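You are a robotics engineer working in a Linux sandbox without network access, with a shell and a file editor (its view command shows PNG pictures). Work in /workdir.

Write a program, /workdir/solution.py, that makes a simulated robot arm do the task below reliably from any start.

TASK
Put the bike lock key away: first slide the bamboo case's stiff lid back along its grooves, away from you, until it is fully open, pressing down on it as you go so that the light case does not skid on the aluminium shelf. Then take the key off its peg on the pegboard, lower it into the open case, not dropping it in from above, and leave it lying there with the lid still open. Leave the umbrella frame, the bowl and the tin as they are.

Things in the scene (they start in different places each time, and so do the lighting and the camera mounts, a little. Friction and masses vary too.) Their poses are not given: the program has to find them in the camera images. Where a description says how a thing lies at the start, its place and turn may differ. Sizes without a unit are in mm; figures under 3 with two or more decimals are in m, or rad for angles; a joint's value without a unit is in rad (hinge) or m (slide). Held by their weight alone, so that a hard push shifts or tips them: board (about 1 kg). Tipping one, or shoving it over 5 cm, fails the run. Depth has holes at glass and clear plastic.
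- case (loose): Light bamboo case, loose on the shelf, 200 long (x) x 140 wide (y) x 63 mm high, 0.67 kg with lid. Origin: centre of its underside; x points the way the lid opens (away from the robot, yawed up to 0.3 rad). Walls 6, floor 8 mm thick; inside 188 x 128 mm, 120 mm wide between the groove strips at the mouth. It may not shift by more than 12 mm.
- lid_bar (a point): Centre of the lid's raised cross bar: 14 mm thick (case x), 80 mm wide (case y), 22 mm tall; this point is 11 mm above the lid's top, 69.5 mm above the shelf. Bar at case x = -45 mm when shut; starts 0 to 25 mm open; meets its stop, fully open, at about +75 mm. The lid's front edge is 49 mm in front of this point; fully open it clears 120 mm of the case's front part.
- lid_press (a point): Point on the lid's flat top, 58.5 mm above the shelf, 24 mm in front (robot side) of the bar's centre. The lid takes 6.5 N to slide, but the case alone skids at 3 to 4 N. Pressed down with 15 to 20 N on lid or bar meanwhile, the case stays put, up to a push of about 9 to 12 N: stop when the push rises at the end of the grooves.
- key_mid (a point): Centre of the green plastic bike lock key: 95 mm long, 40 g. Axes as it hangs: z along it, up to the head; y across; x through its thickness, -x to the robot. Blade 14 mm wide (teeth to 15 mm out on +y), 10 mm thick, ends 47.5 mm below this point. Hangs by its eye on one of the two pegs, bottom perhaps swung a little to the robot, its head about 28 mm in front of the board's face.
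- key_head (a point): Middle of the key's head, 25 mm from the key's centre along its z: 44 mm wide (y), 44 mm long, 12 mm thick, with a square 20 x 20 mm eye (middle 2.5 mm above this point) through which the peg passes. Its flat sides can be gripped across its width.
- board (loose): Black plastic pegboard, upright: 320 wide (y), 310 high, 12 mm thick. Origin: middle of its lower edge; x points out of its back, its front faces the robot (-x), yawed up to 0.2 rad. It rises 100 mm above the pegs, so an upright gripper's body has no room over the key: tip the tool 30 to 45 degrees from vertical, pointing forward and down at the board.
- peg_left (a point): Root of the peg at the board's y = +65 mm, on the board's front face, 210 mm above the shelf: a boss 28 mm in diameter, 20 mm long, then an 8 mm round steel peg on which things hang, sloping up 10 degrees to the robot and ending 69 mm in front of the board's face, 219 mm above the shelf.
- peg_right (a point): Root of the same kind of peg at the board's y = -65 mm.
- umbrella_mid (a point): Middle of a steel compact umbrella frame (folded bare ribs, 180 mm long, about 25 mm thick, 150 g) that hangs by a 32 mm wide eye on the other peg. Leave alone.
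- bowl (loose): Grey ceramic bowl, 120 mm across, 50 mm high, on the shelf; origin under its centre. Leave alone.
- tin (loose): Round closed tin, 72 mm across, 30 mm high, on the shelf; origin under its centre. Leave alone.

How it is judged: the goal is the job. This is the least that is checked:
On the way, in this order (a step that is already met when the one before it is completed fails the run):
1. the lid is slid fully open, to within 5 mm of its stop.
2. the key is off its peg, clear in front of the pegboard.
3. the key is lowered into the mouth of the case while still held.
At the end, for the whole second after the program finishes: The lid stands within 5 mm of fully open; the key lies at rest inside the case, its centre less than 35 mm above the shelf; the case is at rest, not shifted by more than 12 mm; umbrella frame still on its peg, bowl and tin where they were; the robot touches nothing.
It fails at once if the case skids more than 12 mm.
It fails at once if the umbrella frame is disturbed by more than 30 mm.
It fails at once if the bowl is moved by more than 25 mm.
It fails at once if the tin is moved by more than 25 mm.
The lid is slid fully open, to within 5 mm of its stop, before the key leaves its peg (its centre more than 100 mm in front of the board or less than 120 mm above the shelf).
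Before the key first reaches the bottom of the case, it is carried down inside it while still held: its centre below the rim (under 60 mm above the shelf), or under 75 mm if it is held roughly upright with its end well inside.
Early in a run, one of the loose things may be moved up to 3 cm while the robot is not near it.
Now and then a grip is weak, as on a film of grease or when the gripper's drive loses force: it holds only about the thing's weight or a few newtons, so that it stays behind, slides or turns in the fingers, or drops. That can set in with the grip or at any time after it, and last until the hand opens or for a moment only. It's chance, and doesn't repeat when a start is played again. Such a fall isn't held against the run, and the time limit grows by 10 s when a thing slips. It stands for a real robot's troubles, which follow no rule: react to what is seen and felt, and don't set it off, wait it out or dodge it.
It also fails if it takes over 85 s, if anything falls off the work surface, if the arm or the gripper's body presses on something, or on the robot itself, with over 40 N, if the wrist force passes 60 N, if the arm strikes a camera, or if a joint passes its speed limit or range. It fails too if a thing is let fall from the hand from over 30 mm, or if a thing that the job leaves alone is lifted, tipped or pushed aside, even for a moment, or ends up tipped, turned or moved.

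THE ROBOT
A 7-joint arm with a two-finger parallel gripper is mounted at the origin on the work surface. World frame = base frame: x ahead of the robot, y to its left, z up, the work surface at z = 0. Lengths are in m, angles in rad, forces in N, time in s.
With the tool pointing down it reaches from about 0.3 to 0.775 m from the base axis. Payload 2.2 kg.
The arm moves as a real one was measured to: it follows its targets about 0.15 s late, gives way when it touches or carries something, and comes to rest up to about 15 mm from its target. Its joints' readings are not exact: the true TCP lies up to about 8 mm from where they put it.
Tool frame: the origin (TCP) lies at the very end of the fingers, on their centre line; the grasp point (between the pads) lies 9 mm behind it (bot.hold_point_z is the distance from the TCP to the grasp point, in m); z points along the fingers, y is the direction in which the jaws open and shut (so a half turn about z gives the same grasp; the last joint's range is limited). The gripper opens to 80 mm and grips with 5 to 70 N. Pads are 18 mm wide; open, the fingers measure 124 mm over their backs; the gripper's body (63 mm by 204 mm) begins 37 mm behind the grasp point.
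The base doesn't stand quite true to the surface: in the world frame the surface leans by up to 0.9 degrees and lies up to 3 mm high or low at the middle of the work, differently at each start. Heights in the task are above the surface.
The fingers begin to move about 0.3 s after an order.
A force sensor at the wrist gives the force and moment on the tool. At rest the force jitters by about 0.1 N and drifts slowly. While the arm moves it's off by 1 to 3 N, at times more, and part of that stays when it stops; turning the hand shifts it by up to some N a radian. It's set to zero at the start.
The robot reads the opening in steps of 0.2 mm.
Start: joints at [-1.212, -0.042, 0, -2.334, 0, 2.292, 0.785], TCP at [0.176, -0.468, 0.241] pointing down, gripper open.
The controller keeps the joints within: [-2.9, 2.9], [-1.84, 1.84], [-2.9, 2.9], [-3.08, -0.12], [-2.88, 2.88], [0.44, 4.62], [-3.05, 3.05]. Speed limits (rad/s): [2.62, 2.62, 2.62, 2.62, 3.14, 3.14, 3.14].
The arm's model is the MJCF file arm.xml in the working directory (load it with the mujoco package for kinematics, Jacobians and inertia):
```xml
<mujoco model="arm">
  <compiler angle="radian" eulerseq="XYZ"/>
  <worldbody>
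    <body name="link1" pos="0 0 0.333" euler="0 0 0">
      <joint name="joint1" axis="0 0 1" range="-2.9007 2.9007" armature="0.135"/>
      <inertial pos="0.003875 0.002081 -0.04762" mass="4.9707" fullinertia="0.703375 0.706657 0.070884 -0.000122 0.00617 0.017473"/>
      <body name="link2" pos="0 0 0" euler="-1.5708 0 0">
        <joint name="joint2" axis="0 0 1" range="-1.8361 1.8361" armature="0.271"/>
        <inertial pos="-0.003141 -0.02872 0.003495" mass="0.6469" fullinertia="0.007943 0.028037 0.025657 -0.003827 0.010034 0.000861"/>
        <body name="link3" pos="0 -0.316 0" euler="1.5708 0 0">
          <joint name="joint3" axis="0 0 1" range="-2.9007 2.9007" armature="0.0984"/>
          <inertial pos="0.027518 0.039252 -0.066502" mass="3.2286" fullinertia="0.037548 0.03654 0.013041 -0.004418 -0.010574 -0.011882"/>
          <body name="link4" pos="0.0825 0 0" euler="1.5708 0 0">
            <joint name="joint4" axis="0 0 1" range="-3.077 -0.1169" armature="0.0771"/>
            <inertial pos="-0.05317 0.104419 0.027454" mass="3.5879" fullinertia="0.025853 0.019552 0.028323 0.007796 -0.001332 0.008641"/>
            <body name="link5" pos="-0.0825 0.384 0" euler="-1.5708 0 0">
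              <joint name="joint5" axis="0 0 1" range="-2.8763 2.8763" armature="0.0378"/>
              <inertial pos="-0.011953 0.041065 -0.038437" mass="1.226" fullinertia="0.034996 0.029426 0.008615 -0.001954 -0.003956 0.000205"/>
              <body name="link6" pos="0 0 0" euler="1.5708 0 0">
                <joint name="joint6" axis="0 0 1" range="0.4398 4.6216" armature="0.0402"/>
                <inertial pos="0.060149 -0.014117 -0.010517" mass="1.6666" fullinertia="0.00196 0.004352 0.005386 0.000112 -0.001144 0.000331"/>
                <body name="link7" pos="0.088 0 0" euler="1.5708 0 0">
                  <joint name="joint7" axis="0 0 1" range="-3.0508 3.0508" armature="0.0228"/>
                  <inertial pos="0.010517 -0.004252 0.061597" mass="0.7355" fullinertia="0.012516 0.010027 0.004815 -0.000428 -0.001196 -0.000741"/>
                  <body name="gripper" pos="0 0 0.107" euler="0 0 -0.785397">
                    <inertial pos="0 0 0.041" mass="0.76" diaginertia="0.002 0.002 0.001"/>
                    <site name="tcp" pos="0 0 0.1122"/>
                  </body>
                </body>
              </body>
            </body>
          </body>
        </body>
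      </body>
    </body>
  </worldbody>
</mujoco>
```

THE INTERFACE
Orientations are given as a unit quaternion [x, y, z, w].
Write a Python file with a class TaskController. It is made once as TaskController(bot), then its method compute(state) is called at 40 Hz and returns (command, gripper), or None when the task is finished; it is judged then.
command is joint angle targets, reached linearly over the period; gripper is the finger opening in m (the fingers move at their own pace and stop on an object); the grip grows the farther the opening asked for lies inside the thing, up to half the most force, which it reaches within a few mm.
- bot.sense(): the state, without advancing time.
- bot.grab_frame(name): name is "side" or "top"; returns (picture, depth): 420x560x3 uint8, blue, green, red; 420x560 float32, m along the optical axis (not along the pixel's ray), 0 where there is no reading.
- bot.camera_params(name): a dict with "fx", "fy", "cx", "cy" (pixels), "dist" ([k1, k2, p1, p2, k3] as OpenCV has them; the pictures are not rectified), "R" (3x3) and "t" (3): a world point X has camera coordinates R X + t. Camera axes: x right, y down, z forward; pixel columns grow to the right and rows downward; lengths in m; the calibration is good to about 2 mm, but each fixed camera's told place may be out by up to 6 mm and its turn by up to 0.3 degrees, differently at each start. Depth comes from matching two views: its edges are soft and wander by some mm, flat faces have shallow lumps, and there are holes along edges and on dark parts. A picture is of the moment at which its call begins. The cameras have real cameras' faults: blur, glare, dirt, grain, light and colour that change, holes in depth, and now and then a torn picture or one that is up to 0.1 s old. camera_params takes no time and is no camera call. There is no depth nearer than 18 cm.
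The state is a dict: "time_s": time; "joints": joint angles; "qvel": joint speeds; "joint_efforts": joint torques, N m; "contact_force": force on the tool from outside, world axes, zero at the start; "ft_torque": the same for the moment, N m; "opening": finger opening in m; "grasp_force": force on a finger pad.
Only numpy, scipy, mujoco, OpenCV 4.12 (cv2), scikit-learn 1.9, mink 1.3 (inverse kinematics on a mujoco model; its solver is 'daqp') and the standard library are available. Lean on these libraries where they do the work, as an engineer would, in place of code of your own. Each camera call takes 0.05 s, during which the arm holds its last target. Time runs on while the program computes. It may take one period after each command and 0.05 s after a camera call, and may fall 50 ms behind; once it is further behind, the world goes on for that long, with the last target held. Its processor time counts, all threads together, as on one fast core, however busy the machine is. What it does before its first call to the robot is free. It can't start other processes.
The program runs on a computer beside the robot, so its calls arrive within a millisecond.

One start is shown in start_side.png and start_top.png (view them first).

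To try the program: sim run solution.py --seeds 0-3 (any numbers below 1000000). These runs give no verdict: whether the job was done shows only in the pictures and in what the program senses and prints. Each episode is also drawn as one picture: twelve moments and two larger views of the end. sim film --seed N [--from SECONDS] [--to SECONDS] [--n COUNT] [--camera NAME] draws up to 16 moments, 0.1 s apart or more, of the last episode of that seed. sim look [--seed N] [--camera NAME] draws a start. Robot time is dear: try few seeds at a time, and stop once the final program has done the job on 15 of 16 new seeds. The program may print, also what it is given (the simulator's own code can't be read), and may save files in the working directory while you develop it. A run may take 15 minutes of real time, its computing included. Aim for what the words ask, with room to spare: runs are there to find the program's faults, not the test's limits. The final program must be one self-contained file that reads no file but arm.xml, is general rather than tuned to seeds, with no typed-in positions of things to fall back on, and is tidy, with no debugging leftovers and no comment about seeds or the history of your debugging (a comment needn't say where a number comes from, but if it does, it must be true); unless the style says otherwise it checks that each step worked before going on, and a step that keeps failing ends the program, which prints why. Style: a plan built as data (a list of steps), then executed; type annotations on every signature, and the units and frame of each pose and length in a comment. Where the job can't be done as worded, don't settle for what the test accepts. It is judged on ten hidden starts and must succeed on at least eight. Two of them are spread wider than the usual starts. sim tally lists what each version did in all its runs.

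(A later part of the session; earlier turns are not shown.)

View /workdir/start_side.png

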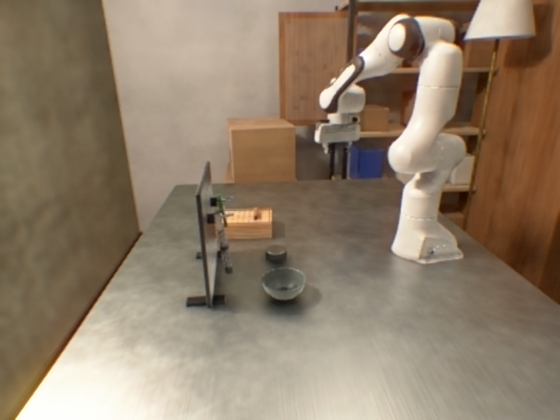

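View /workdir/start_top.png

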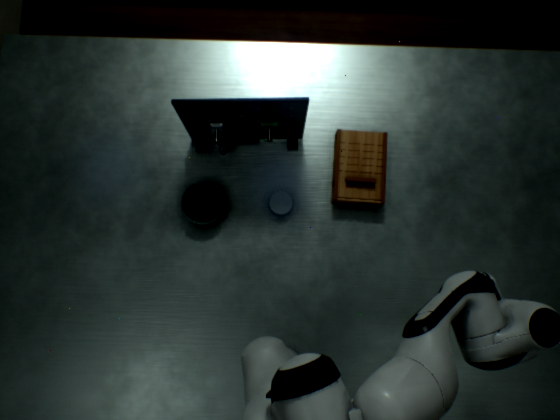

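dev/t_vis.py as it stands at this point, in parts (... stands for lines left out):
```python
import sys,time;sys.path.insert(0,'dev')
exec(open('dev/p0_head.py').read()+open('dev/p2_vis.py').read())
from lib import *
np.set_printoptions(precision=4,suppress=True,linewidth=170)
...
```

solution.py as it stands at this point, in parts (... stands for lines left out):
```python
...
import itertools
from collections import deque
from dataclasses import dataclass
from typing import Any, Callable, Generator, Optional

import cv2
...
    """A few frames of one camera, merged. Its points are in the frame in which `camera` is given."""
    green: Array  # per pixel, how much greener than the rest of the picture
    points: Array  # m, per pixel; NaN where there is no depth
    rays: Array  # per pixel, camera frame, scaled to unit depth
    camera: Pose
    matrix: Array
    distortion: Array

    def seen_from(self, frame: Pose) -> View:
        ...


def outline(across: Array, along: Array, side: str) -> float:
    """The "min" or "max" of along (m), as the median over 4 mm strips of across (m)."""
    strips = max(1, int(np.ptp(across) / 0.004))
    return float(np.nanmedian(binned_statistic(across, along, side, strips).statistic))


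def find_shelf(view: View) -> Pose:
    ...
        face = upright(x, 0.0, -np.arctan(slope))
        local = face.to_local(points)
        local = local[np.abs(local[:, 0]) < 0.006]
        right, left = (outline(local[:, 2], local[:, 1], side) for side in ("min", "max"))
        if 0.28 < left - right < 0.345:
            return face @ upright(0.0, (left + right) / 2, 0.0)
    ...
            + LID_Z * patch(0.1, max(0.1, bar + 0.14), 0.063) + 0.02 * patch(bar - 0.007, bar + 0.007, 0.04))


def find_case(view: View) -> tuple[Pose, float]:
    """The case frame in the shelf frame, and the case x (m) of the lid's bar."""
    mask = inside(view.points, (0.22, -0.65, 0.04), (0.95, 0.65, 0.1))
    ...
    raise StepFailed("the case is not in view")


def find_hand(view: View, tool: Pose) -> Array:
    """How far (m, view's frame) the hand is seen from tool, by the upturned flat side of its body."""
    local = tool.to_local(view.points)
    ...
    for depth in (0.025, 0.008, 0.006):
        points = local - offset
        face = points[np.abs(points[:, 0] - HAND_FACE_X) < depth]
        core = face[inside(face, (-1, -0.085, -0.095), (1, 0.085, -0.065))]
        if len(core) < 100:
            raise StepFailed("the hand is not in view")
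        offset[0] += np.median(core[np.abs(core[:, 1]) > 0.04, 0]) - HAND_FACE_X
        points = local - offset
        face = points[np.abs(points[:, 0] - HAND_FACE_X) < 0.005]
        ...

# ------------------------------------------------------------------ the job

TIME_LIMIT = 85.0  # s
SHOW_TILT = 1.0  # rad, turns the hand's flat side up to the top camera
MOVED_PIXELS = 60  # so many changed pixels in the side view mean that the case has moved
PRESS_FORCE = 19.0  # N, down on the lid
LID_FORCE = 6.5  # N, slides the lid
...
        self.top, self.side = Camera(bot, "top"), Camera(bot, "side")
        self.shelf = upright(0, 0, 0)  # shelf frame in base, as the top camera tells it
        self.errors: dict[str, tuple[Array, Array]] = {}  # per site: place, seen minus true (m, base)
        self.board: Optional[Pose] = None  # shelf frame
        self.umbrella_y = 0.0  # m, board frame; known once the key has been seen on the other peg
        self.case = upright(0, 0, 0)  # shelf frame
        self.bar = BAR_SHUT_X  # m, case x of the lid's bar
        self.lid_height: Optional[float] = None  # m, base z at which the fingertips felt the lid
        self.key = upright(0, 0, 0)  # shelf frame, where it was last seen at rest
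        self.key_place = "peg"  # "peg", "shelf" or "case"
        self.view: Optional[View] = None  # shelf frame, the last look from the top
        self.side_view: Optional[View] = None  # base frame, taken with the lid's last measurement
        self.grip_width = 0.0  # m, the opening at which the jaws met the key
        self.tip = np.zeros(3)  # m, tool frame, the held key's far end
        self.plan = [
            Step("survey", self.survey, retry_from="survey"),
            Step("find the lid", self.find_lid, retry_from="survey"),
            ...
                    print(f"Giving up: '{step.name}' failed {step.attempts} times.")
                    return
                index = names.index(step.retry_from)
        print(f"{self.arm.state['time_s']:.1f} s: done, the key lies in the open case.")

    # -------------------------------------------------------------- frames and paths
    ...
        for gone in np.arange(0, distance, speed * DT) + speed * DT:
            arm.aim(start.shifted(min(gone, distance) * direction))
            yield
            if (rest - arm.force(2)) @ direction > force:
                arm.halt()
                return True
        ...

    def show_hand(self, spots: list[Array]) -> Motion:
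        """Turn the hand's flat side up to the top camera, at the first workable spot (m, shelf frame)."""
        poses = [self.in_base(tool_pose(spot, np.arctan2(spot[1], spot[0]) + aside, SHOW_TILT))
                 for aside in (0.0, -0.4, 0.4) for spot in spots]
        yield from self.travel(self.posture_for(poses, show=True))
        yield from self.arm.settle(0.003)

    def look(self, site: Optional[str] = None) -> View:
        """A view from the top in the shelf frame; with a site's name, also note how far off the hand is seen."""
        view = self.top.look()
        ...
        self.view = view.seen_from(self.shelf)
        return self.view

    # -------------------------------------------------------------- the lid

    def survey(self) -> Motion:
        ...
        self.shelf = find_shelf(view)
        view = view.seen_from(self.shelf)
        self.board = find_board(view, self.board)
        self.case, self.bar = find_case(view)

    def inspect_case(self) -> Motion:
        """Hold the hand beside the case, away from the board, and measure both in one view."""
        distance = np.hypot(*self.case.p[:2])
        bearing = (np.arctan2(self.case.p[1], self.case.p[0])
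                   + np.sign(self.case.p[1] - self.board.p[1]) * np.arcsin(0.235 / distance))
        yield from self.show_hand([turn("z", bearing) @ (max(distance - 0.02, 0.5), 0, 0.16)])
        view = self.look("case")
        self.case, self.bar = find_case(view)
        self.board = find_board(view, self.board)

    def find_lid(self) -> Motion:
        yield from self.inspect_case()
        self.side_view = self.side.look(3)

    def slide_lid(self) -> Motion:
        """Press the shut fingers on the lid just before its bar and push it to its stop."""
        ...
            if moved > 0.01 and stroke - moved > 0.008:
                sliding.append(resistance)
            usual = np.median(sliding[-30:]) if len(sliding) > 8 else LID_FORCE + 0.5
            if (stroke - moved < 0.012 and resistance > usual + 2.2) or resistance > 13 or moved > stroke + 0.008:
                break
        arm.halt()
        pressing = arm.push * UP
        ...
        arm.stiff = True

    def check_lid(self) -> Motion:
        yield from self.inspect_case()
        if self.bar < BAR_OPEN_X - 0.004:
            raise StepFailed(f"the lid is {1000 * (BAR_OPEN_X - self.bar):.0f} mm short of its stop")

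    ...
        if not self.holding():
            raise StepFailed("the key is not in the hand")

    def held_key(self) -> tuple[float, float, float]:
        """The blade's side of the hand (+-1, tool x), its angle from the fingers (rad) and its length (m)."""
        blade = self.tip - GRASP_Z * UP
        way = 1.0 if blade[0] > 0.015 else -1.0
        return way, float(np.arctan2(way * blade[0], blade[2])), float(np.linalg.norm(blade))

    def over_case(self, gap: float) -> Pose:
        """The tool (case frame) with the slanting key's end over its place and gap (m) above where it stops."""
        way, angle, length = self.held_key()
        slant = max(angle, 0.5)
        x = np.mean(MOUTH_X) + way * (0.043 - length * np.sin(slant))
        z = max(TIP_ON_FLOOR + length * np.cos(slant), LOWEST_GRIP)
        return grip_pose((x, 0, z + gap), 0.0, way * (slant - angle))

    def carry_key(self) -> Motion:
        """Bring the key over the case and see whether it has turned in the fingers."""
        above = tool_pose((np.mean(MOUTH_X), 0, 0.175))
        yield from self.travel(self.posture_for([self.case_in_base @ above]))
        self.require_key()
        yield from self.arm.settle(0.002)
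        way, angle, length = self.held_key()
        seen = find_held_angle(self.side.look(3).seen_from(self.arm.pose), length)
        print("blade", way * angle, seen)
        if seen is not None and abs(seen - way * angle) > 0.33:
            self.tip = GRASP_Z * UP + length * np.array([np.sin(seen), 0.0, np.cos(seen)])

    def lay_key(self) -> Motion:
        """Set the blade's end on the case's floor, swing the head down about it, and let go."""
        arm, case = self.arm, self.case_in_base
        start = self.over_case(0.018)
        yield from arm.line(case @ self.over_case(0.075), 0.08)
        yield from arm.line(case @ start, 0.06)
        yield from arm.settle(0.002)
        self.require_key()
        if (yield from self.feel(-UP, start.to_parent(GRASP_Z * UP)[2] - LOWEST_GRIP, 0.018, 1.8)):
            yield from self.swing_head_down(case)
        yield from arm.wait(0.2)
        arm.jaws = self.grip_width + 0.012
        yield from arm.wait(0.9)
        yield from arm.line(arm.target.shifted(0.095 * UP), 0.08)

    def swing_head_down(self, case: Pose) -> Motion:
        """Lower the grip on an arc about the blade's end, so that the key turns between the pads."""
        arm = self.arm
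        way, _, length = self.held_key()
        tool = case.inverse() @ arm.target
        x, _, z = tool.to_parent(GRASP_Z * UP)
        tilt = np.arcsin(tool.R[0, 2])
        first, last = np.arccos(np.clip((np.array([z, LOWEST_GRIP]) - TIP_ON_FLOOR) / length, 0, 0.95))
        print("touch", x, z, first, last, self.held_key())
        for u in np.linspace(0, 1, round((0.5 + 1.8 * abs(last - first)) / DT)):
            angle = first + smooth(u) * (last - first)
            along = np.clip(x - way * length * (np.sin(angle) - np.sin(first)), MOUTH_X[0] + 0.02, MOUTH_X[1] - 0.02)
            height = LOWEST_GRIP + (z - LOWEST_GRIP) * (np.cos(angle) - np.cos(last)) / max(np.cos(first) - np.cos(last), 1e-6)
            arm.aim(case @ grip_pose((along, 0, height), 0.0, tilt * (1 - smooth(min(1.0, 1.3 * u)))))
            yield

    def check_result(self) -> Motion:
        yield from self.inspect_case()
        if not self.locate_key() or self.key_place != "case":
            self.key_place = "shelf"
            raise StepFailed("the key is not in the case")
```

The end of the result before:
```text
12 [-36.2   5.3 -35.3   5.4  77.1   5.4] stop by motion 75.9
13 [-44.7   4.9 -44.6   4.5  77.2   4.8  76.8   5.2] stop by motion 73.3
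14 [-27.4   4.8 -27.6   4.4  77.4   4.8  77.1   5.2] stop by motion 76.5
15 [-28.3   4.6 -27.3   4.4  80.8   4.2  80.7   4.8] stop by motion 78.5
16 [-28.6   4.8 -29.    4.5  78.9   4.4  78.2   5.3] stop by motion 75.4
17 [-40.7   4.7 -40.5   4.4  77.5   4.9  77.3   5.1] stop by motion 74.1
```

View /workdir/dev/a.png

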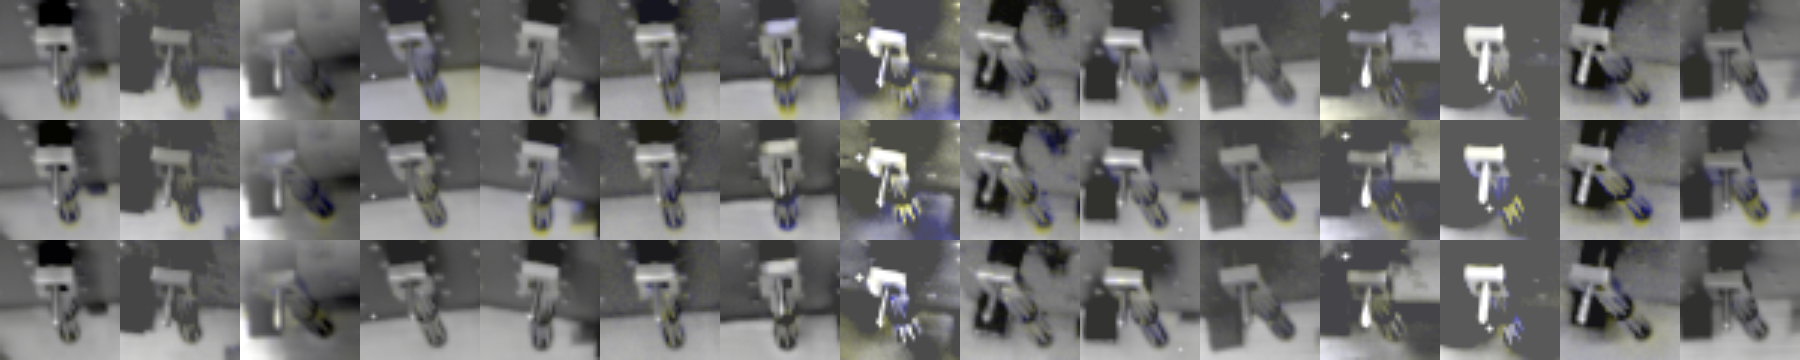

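```bash
cd /workdir; python - <<'E'
s=open('dev/p2_vis.py').read()
a=s.index("def find_case(");b=s.index("def find_hand(")
s=s[:a]+'''def case_guesses(view: View, board: Pose) -> Iterator[tuple[Pose, float]]:
    """Rough case frames (shelf frame) and bar places (m, case x), from blobs of the case's height and size."""
    on_board = inside(board.to_local(view.points), (-0.02, -0.17, 0.0), (0.03, 0.17, 1.0))
    for blob in blobs(inside(view.points, (0.22, -0.65, 0.04), (0.95, 0.65, 0.1)) & ~on_board, 1500):
        top = view.points[blob]
        corners = cv2.boxPoints(cv2.minAreaRect(top[:, :2].astype(np.float32)))
        edge = corners[1] - corners[0]
        yaw = (np.arctan2(edge[1], edge[0]) + np.pi / 4) % (np.pi / 2) - np.pi / 4
        (front, right), (back, left) = np.percentile((top @ turn("z", yaw))[:, :2], [1, 99], axis=0)
        if 0.12 < left - right < 0.18 and 0.17 < back - front < 0.35:
            yield (upright(0, 0, yaw) @ upright(front + 0.097, (left + right) / 2, 0),
                   float(np.clip(back - front - 0.237, BAR_SHUT_X, BAR_OPEN_X)))


def find_case(view: View, board: Pose, before: Optional[Pose]) -> tuple[Pose, float]:
    """The case frame in the shelf frame, and the case x (m) of the lid's bar; before is a second guess."""
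    earlier = [] if before is None else [(before, BAR_OPEN_X), (before, BAR_SHUT_X + 0.012)]
    for guess, bar in itertools.chain(case_guesses(view, board), earlier):
        near = view.points[inside(guess.to_local(view.points), (-0.115, -0.085, -0.02), (bar + 0.16, 0.085, 0.1))]
        if len(near) < 3000:
            continue
        fit = least_squares(lambda k: case_heights(near, k) - near[:, 2], [*guess.p[:2], guess.yaw, bar],
                            loss="soft_l1", f_scale=0.005, x_scale=[1, 1, 10, 1], max_nfev=20)
        if np.mean(np.abs(fit.fun)) < 0.009:
            return upright(*fit.x[:3]), float(fit.x[3])
    raise StepFailed("the case is not in view")


'''+s[b:]
s=s.replace('''        right, left = (outline(local[:, 2]''','''        if len(local) < 200:
            continue
        right, left = (outline(local[:, 2]''')
s=s.replace('''    """The "min" or "max" of along (m), as the median over 4 mm strips of across (m)."""
''','''    """The "min" or "max" of along (m), as the median over 4 mm strips of across (m)."""
    if len(across) < 20:
        raise StepFailed("too little depth to find an outline")
''')
s=s.replace('''        core = face[inside(face, (-1, -0.085, -0.095), (1, 0.085, -0.065))]
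        if len(core) < 100:
''','''        core = face[inside(np.abs(face), (-1, 0.04, 0.065), (1, 0.085, 0.095))]
        if len(core) < 60:
''').replace("np.median(core[np.abs(core[:, 1]) > 0.04, 0])","np.median(core[:, 0])")
s=s.replace("    rays: Array  # per pixel, camera frame, scaled to unit depth\n    camera: Pose\n    matrix: Array\n    distortion: Array","    rays: Array  # per pixel, camera frame, scaled to unit depth\n    camera: Pose\n    matrix: Array  # pixels, the camera's intrinsics\n    distortion: Array")
open('dev/p2_vis.py','w').write(s)
s=open('dev/p0_head.py').read()
s=s.replace("Generator, Optional","Generator, Iterator, Optional")
open('dev/p0_head.py','w').write(s)

s=open('dev/p3_task.py').read()
s=s.replace("TIME_LIMIT = 85.0  # s\n","").replace("MOVED_PIXELS = 60","MOVED_PIXELS = 40")
s=s.replace("        self.case = upright(0, 0, 0)  # shelf frame\n","        self.case: Optional[Pose] = None  # shelf frame\n")
s=s.replace("find_case(view)","find_case(view, self.board, self.case)")
s=s.replace("        self.key = upright(0, 0, 0)","        self.stop_felt = False  # whether the last push on the lid ended at its stop\n        self.key = upright(0, 0, 0)")
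s=s.replace("        self.board: Optional","        self.missed_sightings = 0\n        self.board: Optional")
s=s.replace("        self.plan = [","        self.laid = False  # whether the key was still held when it was let go in the case\n        self.plan = [")
s=s.replace('''        print(f"{self.arm.state['time_s']:.1f} s: done, the key lies in the open case.")''','''        if self.laid:
            print("Done: the key lies in the open case.")
        else:
            print("The key lies in the open case, but it slipped in; the hand cannot reach it there to lay it again.")''')
s=s.replace('''            if (rest - arm.force(2)) @ direction > force:''','''            if np.min((rest - list(arm.forces)[-3:]) @ direction) > force:''')
s=s.replace('''        poses = [self.in_base(tool_pose(spot, np''','''        spots = [turn("z", -0.12 * self.missed_sightings) @ spot for spot in spots]
        poses = [self.in_base(tool_pose(spot, np''')
a=s.index("    def look(self, site");b=s.index("    # -------------------------------------------------------------- the lid")
s=s[:a]+'''    def look(self, site: str) -> View:
        """A view from the top in the shelf frame; also notes how far off the shown hand is seen at this site."""
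        view, tool = self.top.look(), self.arm.pose
        try:
            self.errors[site] = tool.p, find_hand(view, tool)
        except StepFailed:
            if site not in self.errors:
                self.missed_sightings += 1
                raise
        self.view = view.seen_from(self.shelf)
        return self.view

'''+s[b:]
s=s.replace("def inspect_case(self) -> Motion:","def inspect_case(self, from_side_too: bool = False) -> Motion:")
s=s.replace('''        view = self.look("case")
        self.case, self.bar = find_case(view, self.board, self.case)
        self.board = find_board(view, self.board)
''','''        if from_side_too:
            self.side_view = self.side.look(3)
        view = self.look("case")
        self.board = find_board(view, self.board)
        self.case, self.bar = find_case(view, self.board, self.case)
''').replace('''        yield from self.inspect_case()
        self.side_view = self.side.look(3)
''','''        yield from self.inspect_case(from_side_too=True)
''')
s=s.replace('''            if (stroke - moved < 0.012 and resistance > usual + 2.2) or resistance > 13 or moved > stroke + 0.008:
''','''            self.stop_felt = stroke - moved < 0.012 and resistance > usual + 2.2
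            if self.stop_felt or resistance > 12 or moved > stroke + 0.008:
''')
s=s.replace('''        yield from self.inspect_case()
        if self.bar < BAR_OPEN_X - 0.004:
''','''        """See that the lid is open; the picture has to prove more if the stop was not felt."""
        yield from self.inspect_case()
        if self.bar < BAR_OPEN_X - (0.005 if self.stop_felt else 0.001):
''')
a=s.index("    def held_key(");
s=s[:a]+'''    def held_key(self) -> tuple[float, float, float]:
        """How the key sticks out of the grip: side (+-1, tool x), angle from the fingers (rad), length (m)."""
        reach = self.tip - GRASP_Z * UP
        way = 1.0 if reach[0] > 0.015 else -1.0
        return way, float(np.arctan2(way * reach[0], reach[2])), float(np.linalg.norm(reach))

    def note_key_angle(self, angle: float) -> None:
        """Record that the key has turned between the pads to angle (rad, from tool z towards tool x)."""
        self.tip = GRASP_Z * UP + self.held_key()[2] * np.array([np.sin(angle), 0.0, np.cos(angle)])

    def carry_key(self) -> Motion:
        """Bring the key over the case and see whether it has turned in the fingers."""
        above = tool_pose((np.mean(MOUTH_X), 0, 0.175))
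        yield from self.travel(self.posture_for([self.case_in_base @ above]))
        self.require_key()
        yield from self.arm.settle(0.002)
        way, angle, length = self.held_key()
        seen = find_held_angle(self.side.look(3).seen_from(self.arm.pose), length)
        if seen is not None and abs(seen - way * angle) > 0.33:
            self.note_key_angle(seen)

    def lay_key(self) -> Motion:
        """Set the slanting key's far end on the case's floor, swing the rest down about it, and let go."""
        arm, case = self.arm, self.case_in_base
        way, angle, length = self.held_key()
        slant = max(angle, 0.5)  # rad from upright; a steeper key would jam instead of turning
        x = np.mean(MOUTH_X) + way * (0.043 - length * np.sin(slant))
        height = max(TIP_ON_FLOOR + length + 0.008, RIM_Z + 0.025)
        entry = case @ grip_pose((x, 0, height), 0.0, way * (slant - angle))
        above = entry.shifted(0.06 * UP)
        yield from arm.line(above, 0.08)
        rest = arm.force(8)
        jammed = yield from arm.line(entry, 0.06, until=lambda: arm.force(4)[2] - rest[2] > 5)
        if not jammed:
            yield from arm.settle(0.002)
            self.require_key()
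            if (yield from self.feel(-UP, height - LOWEST_GRIP, 0.022, 1.5)):
                felt = self.slant_at(case.to_local(arm.pose.to_parent(GRASP_Z * UP))[2])
                if felt < min(slant, 1.0) - 0.3:
                    self.note_key_angle(way * (felt - (slant - angle)))
                    jammed = True
                else:
                    jammed = yield from self.swing_down(case)
        if jammed:
            arm.halt()
            yield from arm.line(above, 0.08)
            raise StepFailed("the key met the case too high up")
        yield from arm.wait(0.2)
        self.laid = self.holding()
        arm.jaws = self.grip_width + 0.012
        yield from arm.wait(0.9)
        yield from arm.line(arm.target.shifted(0.095 * UP), 0.08)

    def slant_at(self, height: float) -> float:
        """The key's angle (rad) from upright with its far end on the floor and the grip at height (m, case z)."""
        return float(np.arccos(np.clip((height - TIP_ON_FLOOR) / self.held_key()[2], 0, 0.99)))

    def swing_down(self, case: Pose) -> Motion:
        """Lower the grip on an arc about the key's far end, so that the key turns between the pads.

        case: base frame. Returns whether the key jammed while too high to be let go.
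        """
        arm = self.arm
        way, _, length = self.held_key()
        tool = case.inverse() @ arm.target
        x, _, z = tool.to_parent(GRASP_Z * UP)
        tilt = np.arcsin(tool.R[0, 2])
        first, last = self.slant_at(z), self.slant_at(LOWEST_GRIP)
        rest = arm.force()
        for u in np.linspace(0, 1, round((0.5 + 1.8 * abs(last - first)) / DT)):
            slant = first + smooth(u) * (last - first)
            along = np.clip(x - way * length * (np.sin(slant) - np.sin(first)), MOUTH_X[0] + 0.02, MOUTH_X[1] - 0.02)
            height = TIP_ON_FLOOR + length * np.cos(slant)
            arm.aim(case @ grip_pose((along, 0, height), 0.0, tilt * (1 - smooth(min(1.0, 1.3 * u)))))
            yield
            if arm.force()[2] - rest[2] > 12:
                arm.halt()
                return height > LOWEST_GRIP + 0.015
        return False

    def check_result(self) -> Motion:
        """See that the lid is still open and that the key lies in the case."""
        yield from self.check_lid()
        if not self.locate_key() or self.key_place != "case":
            self.key_place, self.laid = "shelf", False
            raise StepFailed("the key is not in the case")
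'''
open('dev/p3_task.py','w').write(s)
E
cat dev/p0_head.py dev/p1_arm.py dev/p2_vis.py dev/p3_task.py > solution.py; awk 'length>120{print FILENAME":"FNR": "length}' solution.py; wc -l solution.py; cat dev/p3_task.py
```

```text
solution.py:687: 121
1197 solution.py
# ------------------------------------------------------------------ the job

SHOW_TILT = 1.0  # rad, turns the hand's flat side up to the top camera
MOVED_PIXELS = 40  # so many changed pixels in the side view mean that the case has moved
PRESS_FORCE = 19.0  # N, down on the lid
LID_FORCE = 6.5  # N, slides the lid
PRESS_GAP = 0.026  # m, from the bar's centre back to the fingertips
KEY_TILT = 0.54  # rad, of the tool at the pegboard
KEY_GRIP_Z = 0.035  # m, key frame; high on the head, so that the peg's end clears the palm
APPROACH = 0.12  # m, the straight way in to a fallen key
DRAG_FORCE = 4.0  # N, down on a key that is dragged
KEY_WEIGHT = 0.4  # N
PEG_SLACK = 0.005  # m, the lift that centres the peg in the key's eye
LOWEST_GRIP = RIM_Z + 0.006 + PALM_Z - GRASP_Z  # m, case z of the grasp point with the palm just over the rim
TIP_ON_FLOOR = FLOOR_Z + 0.004  # m, case z of the middle of the blade's end when it touches
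# Detours (rad, per joint) for the middle of a path, smallest first: they lift the hand or draw it in.
BOWS = sorted((np.array([0, shoulder, 0, elbow, 0, wrist, 0]) for shoulder, elbow, wrist in itertools.product(
    (0, -0.08, -0.18, -0.3, -0.45, -0.65), (0, -0.15, -0.3, 0.25), (0, -0.35, -0.7))),
    key=lambda bow: np.linalg.norm(bow * (1, 1, 1, 1, 1, 0.4, 1)))


@dataclass(frozen=True)
class Step:
    """One entry of the plan. The action checks its own effect and raises StepFailed."""
    name: str
    action: Callable[[], Motion]
    retry_from: str  # the step to go back to after a failure
    attempts: int = 3
    skip_if: Callable[[], bool] = bool


@dataclass(frozen=True)
class Grip:
    """A way to grip the lying key across its width."""
    place: float  # m, key z
    opening: float  # m, of the jaws on the way in
    skews: tuple[float, ...]  # rad, headings off the key's; the closing jaws turn the key square
    cost: float  # m of room that a dearer grip must gain


GRIPS = [Grip(KEY_HEAD_Z, 0.07, (0.0, -0.25, 0.25), cost=0.0),
         Grip(-0.014, 0.044, (0.0, -0.3, 0.3, -0.55, 0.55), cost=0.003),
         Grip(-0.032, 0.044, (0.0, -0.3, 0.3, -0.55, 0.55), cost=0.004)]


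def hand_room(tool: Pose, opening: float, points: Array) -> float:
    """Least gap (m, at most 12 mm) between points and the hand with this opening (m); all in one frame."""
    local = tool.to_local(points)
    local[:, 1] = np.abs(local[:, 1])
    half = opening / 2
    boxes = [((-0.01, half, -0.02), (0.01, half + 0.012, 0.0)),  # tool frame: a fingertip,
             ((-0.011, half, PALM_Z), (0.011, half + 0.022, -0.02)),  # its finger,
             ((-0.023, -0.104, -0.09), (0.023, 0.104, PALM_Z)),  # the body near the palm
             ((-0.032, -0.104, -0.15), (0.032, 0.104, -0.09))]  # and near the flange
    return min(float(box_distance(local, *box).min(initial=0.012)) for box in boxes)


class TaskController:
    def __init__(self, bot: Any) -> None:
        self.arm = Arm()
        self.top, self.side = Camera(bot, "top"), Camera(bot, "side")
        self.shelf = upright(0, 0, 0)  # shelf frame in base, as the top camera tells it
        self.errors: dict[str, tuple[Array, Array]] = {}  # per site: place, seen minus true (m, base)
        self.missed_sightings = 0
        self.board: Optional[Pose] = None  # shelf frame
        self.umbrella_y = 0.0  # m, board frame; known once the key has been seen on the other peg
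        self.case: Optional[Pose] = None  # shelf frame
        self.bar = BAR_SHUT_X  # m, case x of the lid's bar
        self.lid_height: Optional[float] = None  # m, base z at which the fingertips felt the lid
        self.stop_felt = False  # whether the last push on the lid ended at its stop
        self.key = upright(0, 0, 0)  # shelf frame, where it was last seen at rest
        self.key_place = "peg"  # "peg", "shelf" or "case"
        self.view: Optional[View] = None  # shelf frame, the last look from the top
        self.side_view: Optional[View] = None  # base frame, taken with the lid's last measurement
        self.grip_width = 0.0  # m, the opening at which the jaws met the key
        self.tip = np.zeros(3)  # m, tool frame, the held key's far end
        self.laid = False  # whether the key was still held when it was let go in the case
        self.plan = [
            Step("survey", self.survey, retry_from="survey"),
            Step("find the lid", self.find_lid, retry_from="survey"),
            Step("slide the lid", self.slide_lid, retry_from="find the lid", attempts=4),
            Step("check the lid", self.check_lid, retry_from="find the lid"),
            Step("find the key", self.find_key, retry_from="find the key", skip_if=self.holding),
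            Step("make room for a grip", self.drag_key, retry_from="make room for a grip", skip_if=self.can_take_key),
            Step("take the key", self.take_key, retry_from="find the key", attempts=4,
                 skip_if=lambda: self.holding() or self.key_place == "case"),
            Step("carry the key", self.carry_key, retry_from="find the key", skip_if=lambda: self.key_place == "case"),
            Step("lay the key down", self.lay_key, retry_from="find the key", skip_if=lambda: self.key_place == "case"),
            Step("check the result", self.check_result, retry_from="find the key", attempts=2),
        ]
        self.run = self.execute()

    def compute(self, state: dict[str, Any]) -> Optional[tuple[Array, float]]:
        self.arm.sense(state)
        try:
            next(self.run)
        except StopIteration:
            return None
        return self.arm.command(), self.arm.jaws

    def execute(self) -> Motion:
        """Run the plan; after a failure go back as the step says, until its attempts are used up."""
        names = [step.name for step in self.plan]
        failures = dict.fromkeys(names, 0)
        index = 0
        while index < len(self.plan):
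            step = self.plan[index]
            try:
                if not step.skip_if():
                    yield from step.action()
                index += 1
            except StepFailed as failure:
                failures[step.name] += 1
                print(f"{self.arm.state['time_s']:.1f} s: '{step.name}' failed: {failure}")
                if failures[step.name] >= step.attempts:
                    print(f"Giving up: '{step.name}' failed {step.attempts} times.")
                    return
                index = names.index(step.retry_from)
        if self.laid:
            print("Done: the key lies in the open case.")
        else:
            print("The key lies in the open case, but it slipped in; the hand cannot reach it there to lay it again.")

    # -------------------------------------------------------------- frames and paths

    def in_base(self, pose: Pose) -> Pose:
        """A shelf-frame pose in the base frame, corrected by the hand sightings near it."""
        told = self.shelf @ pose
        if not self.errors:
            return told
        places, errors = zip(*self.errors.values())
        weights = 1 / (np.linalg.norm(np.array(places)[:, :2] - told.p[:2], axis=1) + 0.02) ** 3
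        return told.shifted(-np.average(errors, axis=0, weights=weights))

    @property
    def case_in_base(self) -> Pose:
        """The case frame in the base frame, at the height found by touch once there is one."""
        case = self.in_base(self.case)
        if self.lid_height is None:
            return case
        return case.shifted((self.lid_height - case.to_parent(LID_Z * UP)[2]) * UP)

    def clearance(self, joints: Array, lowest: float = 0.085) -> float:
        """Least gap (m) from the wrist and hand to the board, what hangs on it, the column and the height lowest (m)."""
        centres, radii = self.arm.balls_at(joints)
        if self.holding():
            centres, radii = np.vstack([centres, self.arm.pose_at(joints).to_parent(self.tip)]), np.append(radii, 0.02)
        local = self.in_base(self.board).to_local(centres)
        gaps = [box_distance(local, (0, -0.16, 0), (0.012, 0.16, 0.31)),
                box_distance(local, (-0.075, -0.09, 0.12), (0, 0.09, 0.23)),
                box_distance(local, (-0.056, self.umbrella_y - 0.025, 0), (0, self.umbrella_y + 0.025, 0.23)),
                np.hypot(centres[:, 0], centres[:, 1]) - 0.075, centres[:, 2] - lowest + 0.03]
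        return float(np.min(np.array(gaps) - radii))

    def hand_in_sight(self, joints: Array) -> bool:
        """Whether the wrist leaves the top camera a free view of both ends of the hand."""
        centres, radii = (part[:WRIST_BALLS] for part in self.arm.balls_at(joints))
        ends = self.arm.pose_at(joints).to_parent([(HAND_FACE_X, y, -0.085) for y in (-0.11, 0.11)])
        sights = self.top.pose.p - ends
        misses = np.cross(centres[:, None] - ends, sights / np.linalg.norm(sights, axis=1, keepdims=True))
        return bool(np.all(np.linalg.norm(misses, axis=2) > radii[:, None] + 0.012))

    def posture_for(self, goals: list[Pose], lowest: float = 0.085, show: bool = False) -> Array:
        """Joint angles (rad) for the first of the goals (base frame) with room to spare, or else the roomiest."""
        best, room = None, 0.003
        for goal, swivel in itertools.product(goals, (0.0, -0.5, 0.5)):
            joints = self.arm.joints_for(goal, swivel)
            if joints is None or (show and (abs(joints[2]) > 0.8 or not self.hand_in_sight(joints))):
                continue
            if (gap := self.clearance(joints, lowest)) > room:
                best, room = joints, gap
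                if room > 0.02:
                    break
        if best is None:
            raise StepFailed(f"no clear posture near {goals[0].p.round(3)}")
        return best

    def entry_for(self, outer: Pose, inner: Pose) -> Array:
        """Joint angles (rad) at outer from which the straight way to inner (base frame) turns the joints least."""
        options = []
        for swivel in (0.0, -0.4, 0.4, -0.8, 0.8):
            start = self.arm.joints_for(inner, swivel)
            if start is None:
                continue
            joints = start
            for share in (0.25, 0.5, 0.75, 1.0):
                joints = self.arm.solve(inner.shifted(share * (outer.p - inner.p)), joints, 3, 1e-6)
            if np.linalg.norm(self.arm.pose_at(joints).p - outer.p) < 0.002:
                options.append((np.linalg.norm(joints - start) + 0.3 * np.hypot(joints[2], joints[4]), joints))
        if not options:
            raise StepFailed(f"the arm cannot reach {inner.p.round(3)}")
        return min(options, key=lambda option: option[0])[1]

    def travel(self, end: Array) -> Motion:
        """Go to the joint angles end (rad) on a curve in joint space, bowed as far as it takes to have room."""
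        start = self.arm.reference
        shares = np.linspace(0.04, 0.96, 20)
        needed = np.interp(shares, (0, 0.25, 0.75, 1), (min(0.025, self.clearance(start) - 0.004), 0.025,
                                                        0.025, min(0.025, self.clearance(end) - 0.004)))
        best, best_margin = None, -0.012
        for flatness, bow in itertools.product((3, 8), BOWS):
            def curve(s: float, flatness: int = flatness, bow: Array = bow) -> Array:
                bulge = 1 - abs(2 * s - 1) ** flatness
                return np.clip(start + s * (end - start) + bulge * bow, JOINT_LOW, JOINT_HIGH)

            margin = np.inf
            for share, gap in zip(shares, needed):
                margin = min(margin, self.clearance(curve(share)) - gap)
                if margin < best_margin:
                    break
            if margin > best_margin:
                best, best_margin = curve, margin
            if margin > 0:
                break
        if best is None:
            raise StepFailed("there is no clear path")
        yield from self.arm.follow(best)

    def feel(self, direction: Array, distance: float, speed: float, force: float) -> Motion:
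        """Creep up to distance (m) along direction (base frame) at speed (m/s); return True if force (N) stops it."""
        arm = self.arm
        start, rest = arm.target, arm.force(8)
        for gone in np.arange(0, distance, speed * DT) + speed * DT:
            arm.aim(start.shifted(min(gone, distance) * direction))
            yield
            if np.min((rest - list(arm.forces)[-3:]) @ direction) > force:
                arm.halt()
                return True
        return False

    def show_hand(self, spots: list[Array]) -> Motion:
        """Turn the hand's flat side up to the top camera, at the first workable spot (m, shelf frame)."""
        spots = [turn("z", -0.12 * self.missed_sightings) @ spot for spot in spots]
        poses = [self.in_base(tool_pose(spot, np.arctan2(spot[1], spot[0]) + aside, SHOW_TILT))
                 for aside in (0.0, -0.4, 0.4) for spot in spots]
        yield from self.travel(self.posture_for(poses, show=True))
        yield from self.arm.settle(0.003)

    def look(self, site: str) -> View:
        """A view from the top in the shelf frame; also notes how far off the shown hand is seen at this site."""
        view, tool = self.top.look(), self.arm.pose
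        try:
            self.errors[site] = tool.p, find_hand(view, tool)
        except StepFailed:
            if site not in self.errors:
                self.missed_sightings += 1
                raise
        self.view = view.seen_from(self.shelf)
        return self.view

    # -------------------------------------------------------------- the lid

    def survey(self) -> Motion:
        """Find the shelf, the board and the case from afar."""
        yield
        view = self.top.look(3)
        self.shelf = find_shelf(view)
        view = view.seen_from(self.shelf)
        self.board = find_board(view, self.board)
        self.case, self.bar = find_case(view, self.board, self.case)

    def inspect_case(self, from_side_too: bool = False) -> Motion:
        """Hold the hand beside the case, away from the board, and measure both in one view."""
        distance = np.hypot(*self.case.p[:2])
        bearing = (np.arctan2(self.case.p[1], self.case.p[0])
                   + np.sign(self.case.p[1] - self.board.p[1]) * np.arcsin(0.235 / distance))
        yield from self.show_hand([turn("z", bearing) @ (max(distance - 0.02, 0.5), 0, 0.16)])
        if from_side_too:
            self.side_view = self.side.look(3)
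        view = self.look("case")
        self.board = find_board(view, self.board)
        self.case, self.bar = find_case(view, self.board, self.case)

    def find_lid(self) -> Motion:
        yield from self.inspect_case(from_side_too=True)

    def slide_lid(self) -> Motion:
        """Press the shut fingers on the lid just before its bar and push it to its stop."""
        arm, case = self.arm, self.case_in_base
        hover = case @ tool_pose((self.bar - PRESS_GAP, 0, LID_Z + 0.045))
        arm.jaws = 0.0
        yield from self.travel(self.posture_for([hover]))
< truncated lines 285-372 >
...a_y = -np.copysign(PEG_Y, hung.p[1])
            return True
        key = find_lying_key(self.view, self.board)
        if key is None:
            return False
        in_case = inside(self.case.to_local(key.p), (-0.1, -0.07, -1), (0.1, 0.07, 0.04))
        self.key, self.key_place = key, "case" if in_case else "shelf"
        return True

    def holding(self) -> bool:
        """Whether the jaws were shut on the key and something still keeps them apart."""
        return self.arm.jaws < self.grip_width and self.arm.state["opening"] > self.arm.jaws + 0.005

    def gripping_firmly(self) -> bool:
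        return self.holding() and self.arm.state["grasp_force"] > 10

    def close_on_key(self, narrowest: float, widest: float) -> Motion:
        """Shut the jaws; return whether they stopped firmly at an opening in this range (m)."""
        arm = self.arm
        arm.jaws = max(0.0, narrowest - 0.012)
        yield from arm.wait(0.5)
        openings: deque[float] = deque(maxlen=6)
        for _ in range(60):
            openings.append(arm.state["opening"])
            if len(openings) == 6 and np.ptp(openings) < 0.0003:
                break
            yield
        self.grip_width = arm.state["opening"]
        ends = arm.pose.to_local(self.in_base(self.key).to_parent([-KEY_HALF * UP, KEY_HALF * UP]))
        x, y, z = ends[np.argmax(np.linalg.norm(ends, axis=1))]
        self.tip = np.array([np.copysign(np.hypot(x, y), x), 0.0, z])
        return narrowest < self.grip_width < widest and self.gripping_firmly()

    def take_key(self) -> Motion:
        yield from self.unhook_key() if self.key_place == "peg" else self.pick_up_key()

    def unhook_key(self) -> Motion:
        """Grip the head across its width, centre the peg in the eye and draw the key off along the peg."""
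        arm, board = self.arm, self.in_base(self.board)
        point = self.board.to_local(self.key.to_parent((-0.002, 0, KEY_GRIP_Z)))
        grasp = board @ grip_pose(point, 0.0, KEY_TILT)
        outer = grasp.shifted(0.075 * board.R @ PEG_OUT + 0.025 * UP)
        yield from self.travel(self.entry_for(outer, grasp))
        rest = arm.force(8)
        blocked = yield from arm.line(grasp, 0.055, until=lambda: np.linalg.norm(arm.force(4) - rest) > 5)
        if not blocked:
            yield from arm.settle()
            rest = arm.force(8)
            if (yield from self.close_on_key(KEY_WIDTH - 0.004, KEY_WIDTH + 0.004)):
                if (yield from self.draw_off(board, point[0] - PEG_END_X, rest)):
                    return
        arm.jaws = 0.07
        yield from arm.wait(0.7)
        yield from arm.line(outer, 0.06)
        raise StepFailed("something is in the way" if blocked else "the grip on the key did not hold")

    def draw_off(self, board: Pose, peg_left: float, rest: Array) -> Motion:
        """Draw the key along the rest of its peg (m), giving way to it sideways; return whether it came.

        board: base frame. rest: the wrist force (N, base frame) before the grip.
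        """
        arm = self.arm
        start, out = arm.target, board.R @ PEG_OUT
        length = peg_left + 0.02
        give = np.zeros(3)  # m, board frame
        for time in np.arange(0, 2.4, DT):
            felt = (arm.force(5) - rest) @ board.R + KEY_WEIGHT * UP
            excess = felt - np.clip(felt, -0.6, 0.6)
            give = np.clip(give + DT * excess * (0, 0.012, 0.005), -0.004, 0.004)
            gone = length * (0.1 * min(time / 0.6, 1.0) + 0.9 * smooth(np.clip((time - 0.4) / 2.0, 0, 1)))
            arm.aim(start.shifted(gone * out + PEG_SLACK * smooth(min(time / 0.6, 1.0)) * UP + board.R @ give))
            yield
            if not self.holding():
                self.key_place = "peg" if gone < peg_left else "shelf"
                return False
            if not self.gripping_firmly() and gone < peg_left - 0.012:  # still safe to hang it back
                yield from arm.line(start, 0.03, until=lambda: not self.holding())
                return False
        self.key_place = "shelf"
        yield from arm.line(arm.target.shifted(-0.04 * board.R[:, 0]), 0.06)
        return self.holding()

    # -------------------------------------------------------------- a fallen key

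    def things_around_key(self) -> Array:
        """Points (m, shelf frame) on and under the low things near the lying key, without the key's own."""
        view, (x, y, z) = self.view, self.key.p
        around = inside(view.points, (x - 0.22, y - 0.22, max(0.013, z)), (x + 0.22, y + 0.22, 0.1))
        points = view.points[cv2.morphologyEx(around.astype(np.uint8), cv2.MORPH_OPEN, np.ones((2, 2))) > 0][::2]
        local = self.key.to_local(points)
        points = points[np.min([box_distance(local, *box) for box in KEY_BOXES], axis=0) > 0.009]
        tops = points + 0.007 * UP  # depth rounds off thin rims
        return np.vstack([tops, tops[tops[:, 2] > z + 0.025] - 0.018 * UP])

    def reachable(self, pose: Pose) -> bool:
        """Whether the tool can take this pose (shelf frame), and back out of it, clear of the board."""
        for back in (0.0, APPROACH):
            joints = self.arm.joints_for(self.in_base(pose.shifted(-back * pose.R[:, 2])))
            if joints is None or self.clearance(joints, lowest=-1.0) < 0.003:
                return False
        return True

    def approach(self, goal: Pose, short: float) -> Motion:
        """Come in along the fingers to short (m) of goal (base frame); back out if something is in the way."""
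        arm = self.arm
        outer = goal.shifted(-APPROACH * goal.R[:, 2])
        yield from self.travel(self.entry_for(outer, goal))
        rest = arm.force(8)
        if (yield from arm.line(goal.shifted(-short * goal.R[:, 2]), 0.055,
                                until=lambda: np.linalg.norm(arm.force(4) - rest) > 4.5)):
            arm.halt()
            yield from arm.line(outer, 0.08)
            raise StepFailed("something is in the way")
        yield from arm.settle()

    def choose_pick(self) -> Optional[tuple[Pose, Grip]]:
        """The roomiest way to grip the lying key, if any: the tool's pose (shelf frame) and the kind of grip.

        The tool leans towards the key's far end, so that this end hangs lowest under an upright hand.
        """
        things = self.things_around_key()
        bearing = np.arctan2(self.key.p[1], self.key.p[0])
        options = []
        for grip in GRIPS:
            to_tip = -np.sign(grip.place) * self.key.R[:2, 2]
            for skew, lean in itertools.product(grip.skews, (0.0, 0.2, 0.35, 0.5, 0.65)):
                yaw = (np.arctan2(to_tip[1], to_tip[0]) + skew - bearing + np.pi / 2) % np.pi - np.pi / 2 + bearing
                way = np.sign(to_tip @ (np.cos(yaw), np.sin(yaw)))
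                pose = grip_pose(self.key.to_parent(grip.place * UP) + 0.005 * UP, yaw, way * lean)
                room = hand_room(pose, grip.opening, things)
                if room > 0.002:
                    options.append((grip.cost + 0.005 * abs(skew) + 0.005 * abs(lean - 0.3) - room, pose, grip))
        options.sort(key=lambda option: option[0])
        return next(((pose, grip) for _, pose, grip in options if self.reachable(pose)), None)

    def choose_drag(self) -> tuple[Pose, Pose]:
        """Tool poses (shelf frame) between which a fingertip on the key draws it out from the board."""
        things = self.things_around_key()
        options = []
        for place, yaw, tilt, course, length in itertools.product(
                (-0.036, KEY_HEAD_Z), (0.0, -0.3, 0.3), (0.4, 0.55, 0.7), (0.0, -0.6, 0.6, -1.1, 1.1), (0.07, 0.04)):
            heading = self.board.yaw + yaw
            spot = self.key.to_parent(place * UP)
            start = tool_pose(spot + turn("z", heading) @ (0.006, 0, 0.009), heading, tilt)
            end = start.shifted(turn("z", self.board.yaw + course) @ (-length, 0, 0))
            room = 1.0
            for share in (0.0, 1.0, 0.5, 0.25, 0.75):
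                if room > 0.004:
                    room = min(room, hand_room(start.shifted(share * (end.p - start.p)), 0.0, things))
            if room > 0.004:
                options.append((self.board.to_local(end.p)[0] - 2 * room, start, end))
        for _, start, end in sorted(options, key=lambda option: option[0])[:60]:
            if self.reachable(start) and self.reachable(end):
                return start, end
        raise StepFailed("the key lies where the hand cannot get at it")

    def can_take_key(self) -> bool:
        return self.holding() or self.key_place != "shelf" or self.choose_pick() is not None

    def drag_key(self) -> Motion:
        """Press a fingertip on a key that lies too close to the board to be gripped, and draw it out."""
        arm = self.arm
        start, end = (self.in_base(pose) for pose in self.choose_drag())
        along = start.R[:, 2]
        arm.jaws, self.grip_width = 0.0, 0.0
        yield from self.approach(start, 0.025)
        touched = yield from self.feel(along, 0.035, 0.02, 2.0)
        if touched and arm.pose.p[2] < start.p[2] + 0.01:
            arm.stiff, arm.push = False, -DRAG_FORCE * UP
            yield from arm.line(arm.target.shifted(end.p - start.p), 0.045)
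            arm.stiff, arm.push = True, np.zeros(3)
        yield from arm.line(arm.target.shifted(-APPROACH * along), 0.12)
        yield from self.find_key()
        if not self.can_take_key():
            raise StepFailed("there is still no room to grip the key")

    def pick_up_key(self) -> Motion:
        """Grip the key where it has fallen and lift it."""
        arm = self.arm
        pose, grip = self.choose_pick()
        grasp = self.in_base(pose)
        along = grasp.R[:, 2]
        arm.jaws, self.grip_width = grip.opening, 0.0
        yield from self.approach(grasp, 0.02)
        if (yield from self.feel(along, 0.026, 0.018, 2.0)):
            yield from arm.line(arm.target.shifted(0.0015 * UP), 0.02)
        astride = arm.pose.p[2] < grasp.p[2] + 0.008
        if astride and not (yield from self.close_on_key(0.007, KEY_WIDTH + 0.008)):
            arm.jaws = grip.opening
            yield from arm.wait(0.7)
        yield from arm.line(grasp.shifted(-APPROACH * along + 0.02 * UP), 0.08)
        self.require_key()

    # -------------------------------------------------------------- into the case

    def require_key(self) -> None:
        if not self.holding():
            raise StepFailed("the key is not in the hand")

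    def held_key(self) -> tuple[float, float, float]:
        """How the key sticks out of the grip: side (+-1, tool x), angle from the fingers (rad), length (m)."""
        reach = self.tip - GRASP_Z * UP
        way = 1.0 if reach[0] > 0.015 else -1.0
        return way, float(np.arctan2(way * reach[0], reach[2])), float(np.linalg.norm(reach))

    def note_key_angle(self, angle: float) -> None:
        """Record that the key has turned between the pads to angle (rad, from tool z towards tool x)."""
        self.tip = GRASP_Z * UP + self.held_key()[2] * np.array([np.sin(angle), 0.0, np.cos(angle)])

    def carry_key(self) -> Motion:
        """Bring the key over the case and see whether it has turned in the fingers."""
        above = tool_pose((np.mean(MOUTH_X), 0, 0.175))
        yield from self.travel(self.posture_for([self.case_in_base @ above]))
        self.require_key()
        yield from self.arm.settle(0.002)
        way, angle, length = self.held_key()
        seen = find_held_angle(self.side.look(3).seen_from(self.arm.pose), length)
        if seen is not None and abs(seen - way * angle) > 0.33:
            self.note_key_angle(seen)

    def lay_key(self) -> Motion:
        """Set the slanting key's far end on the case's floor, swing the rest down about it, and let go."""
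        arm, case = self.arm, self.case_in_base
        way, angle, length = self.held_key()
        slant = max(angle, 0.5)  # rad from upright; a steeper key would jam instead of turning
        x = np.mean(MOUTH_X) + way * (0.043 - length * np.sin(slant))
        height = max(TIP_ON_FLOOR + length + 0.008, RIM_Z + 0.025)
        entry = case @ grip_pose((x, 0, height), 0.0, way * (slant - angle))
        above = entry.shifted(0.06 * UP)
        yield from arm.line(above, 0.08)
        rest = arm.force(8)
        jammed = yield from arm.line(entry, 0.06, until=lambda: arm.force(4)[2] - rest[2] > 5)
        if not jammed:
            yield from arm.settle(0.002)
            self.require_key()
            if (yield from self.feel(-UP, height - LOWEST_GRIP, 0.022, 1.5)):
                felt = self.slant_at(case.to_local(arm.pose.to_parent(GRASP_Z * UP))[2])
                if felt < min(slant, 1.0) - 0.3:
                    self.note_key_angle(way * (felt - (slant - angle)))
                    jammed = True
                else:
                    jammed = yield from self.swing_down(case)
        if jammed:
            arm.halt()
            yield from arm.line(above, 0.08)
            raise StepFailed("the key met the case too high up")
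        yield from arm.wait(0.2)
        self.laid = self.holding()
        arm.jaws = self.grip_width + 0.012
        yield from arm.wait(0.9)
        yield from arm.line(arm.target.shifted(0.095 * UP), 0.08)

    def slant_at(self, height: float) -> float:
        """The key's angle (rad) from upright with its far end on the floor and the grip at height (m, case z)."""
        return float(np.arccos(np.clip((height - TIP_ON_FLOOR) / self.held_key()[2], 0, 0.99)))

    def swing_down(self, case: Pose) -> Motion:
        """Lower the grip on an arc about the key's far end, so that the key turns between the pads.

        case: base frame. Returns whether the key jammed while too high to be let go.
        """
        arm = self.arm
        way, _, length = self.held_key()
        tool = case.inverse() @ arm.target
        x, _, z = tool.to_parent(GRASP_Z * UP)
        tilt = np.arcsin(tool.R[0, 2])
        first, last = self.slant_at(z), self.slant_at(LOWEST_GRIP)
        rest = arm.force()
        for u in np.linspace(0, 1, round((0.5 + 1.8 * abs(last - first)) / DT)):
            slant = first + smooth(u) * (last - first)
            along = np.clip(x - way * length * (np.sin(slant) - np.sin(first)), MOUTH_X[0] + 0.02, MOUTH_X[1] - 0.02)
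            height = TIP_ON_FLOOR + length * np.cos(slant)
            arm.aim(case @ grip_pose((along, 0, height), 0.0, tilt * (1 - smooth(min(1.0, 1.3 * u)))))
            yield
            if arm.force()[2] - rest[2] > 12:
                arm.halt()
                return height > LOWEST_GRIP + 0.015
        return False

    def check_result(self) -> Motion:
        """See that the lid is still open and that the key lies in the case."""
        yield from self.check_lid()
        if not self.locate_key() or self.key_place != "case":
            self.key_place, self.laid = "shelf", False
            raise StepFailed("the key is not in the case")
```

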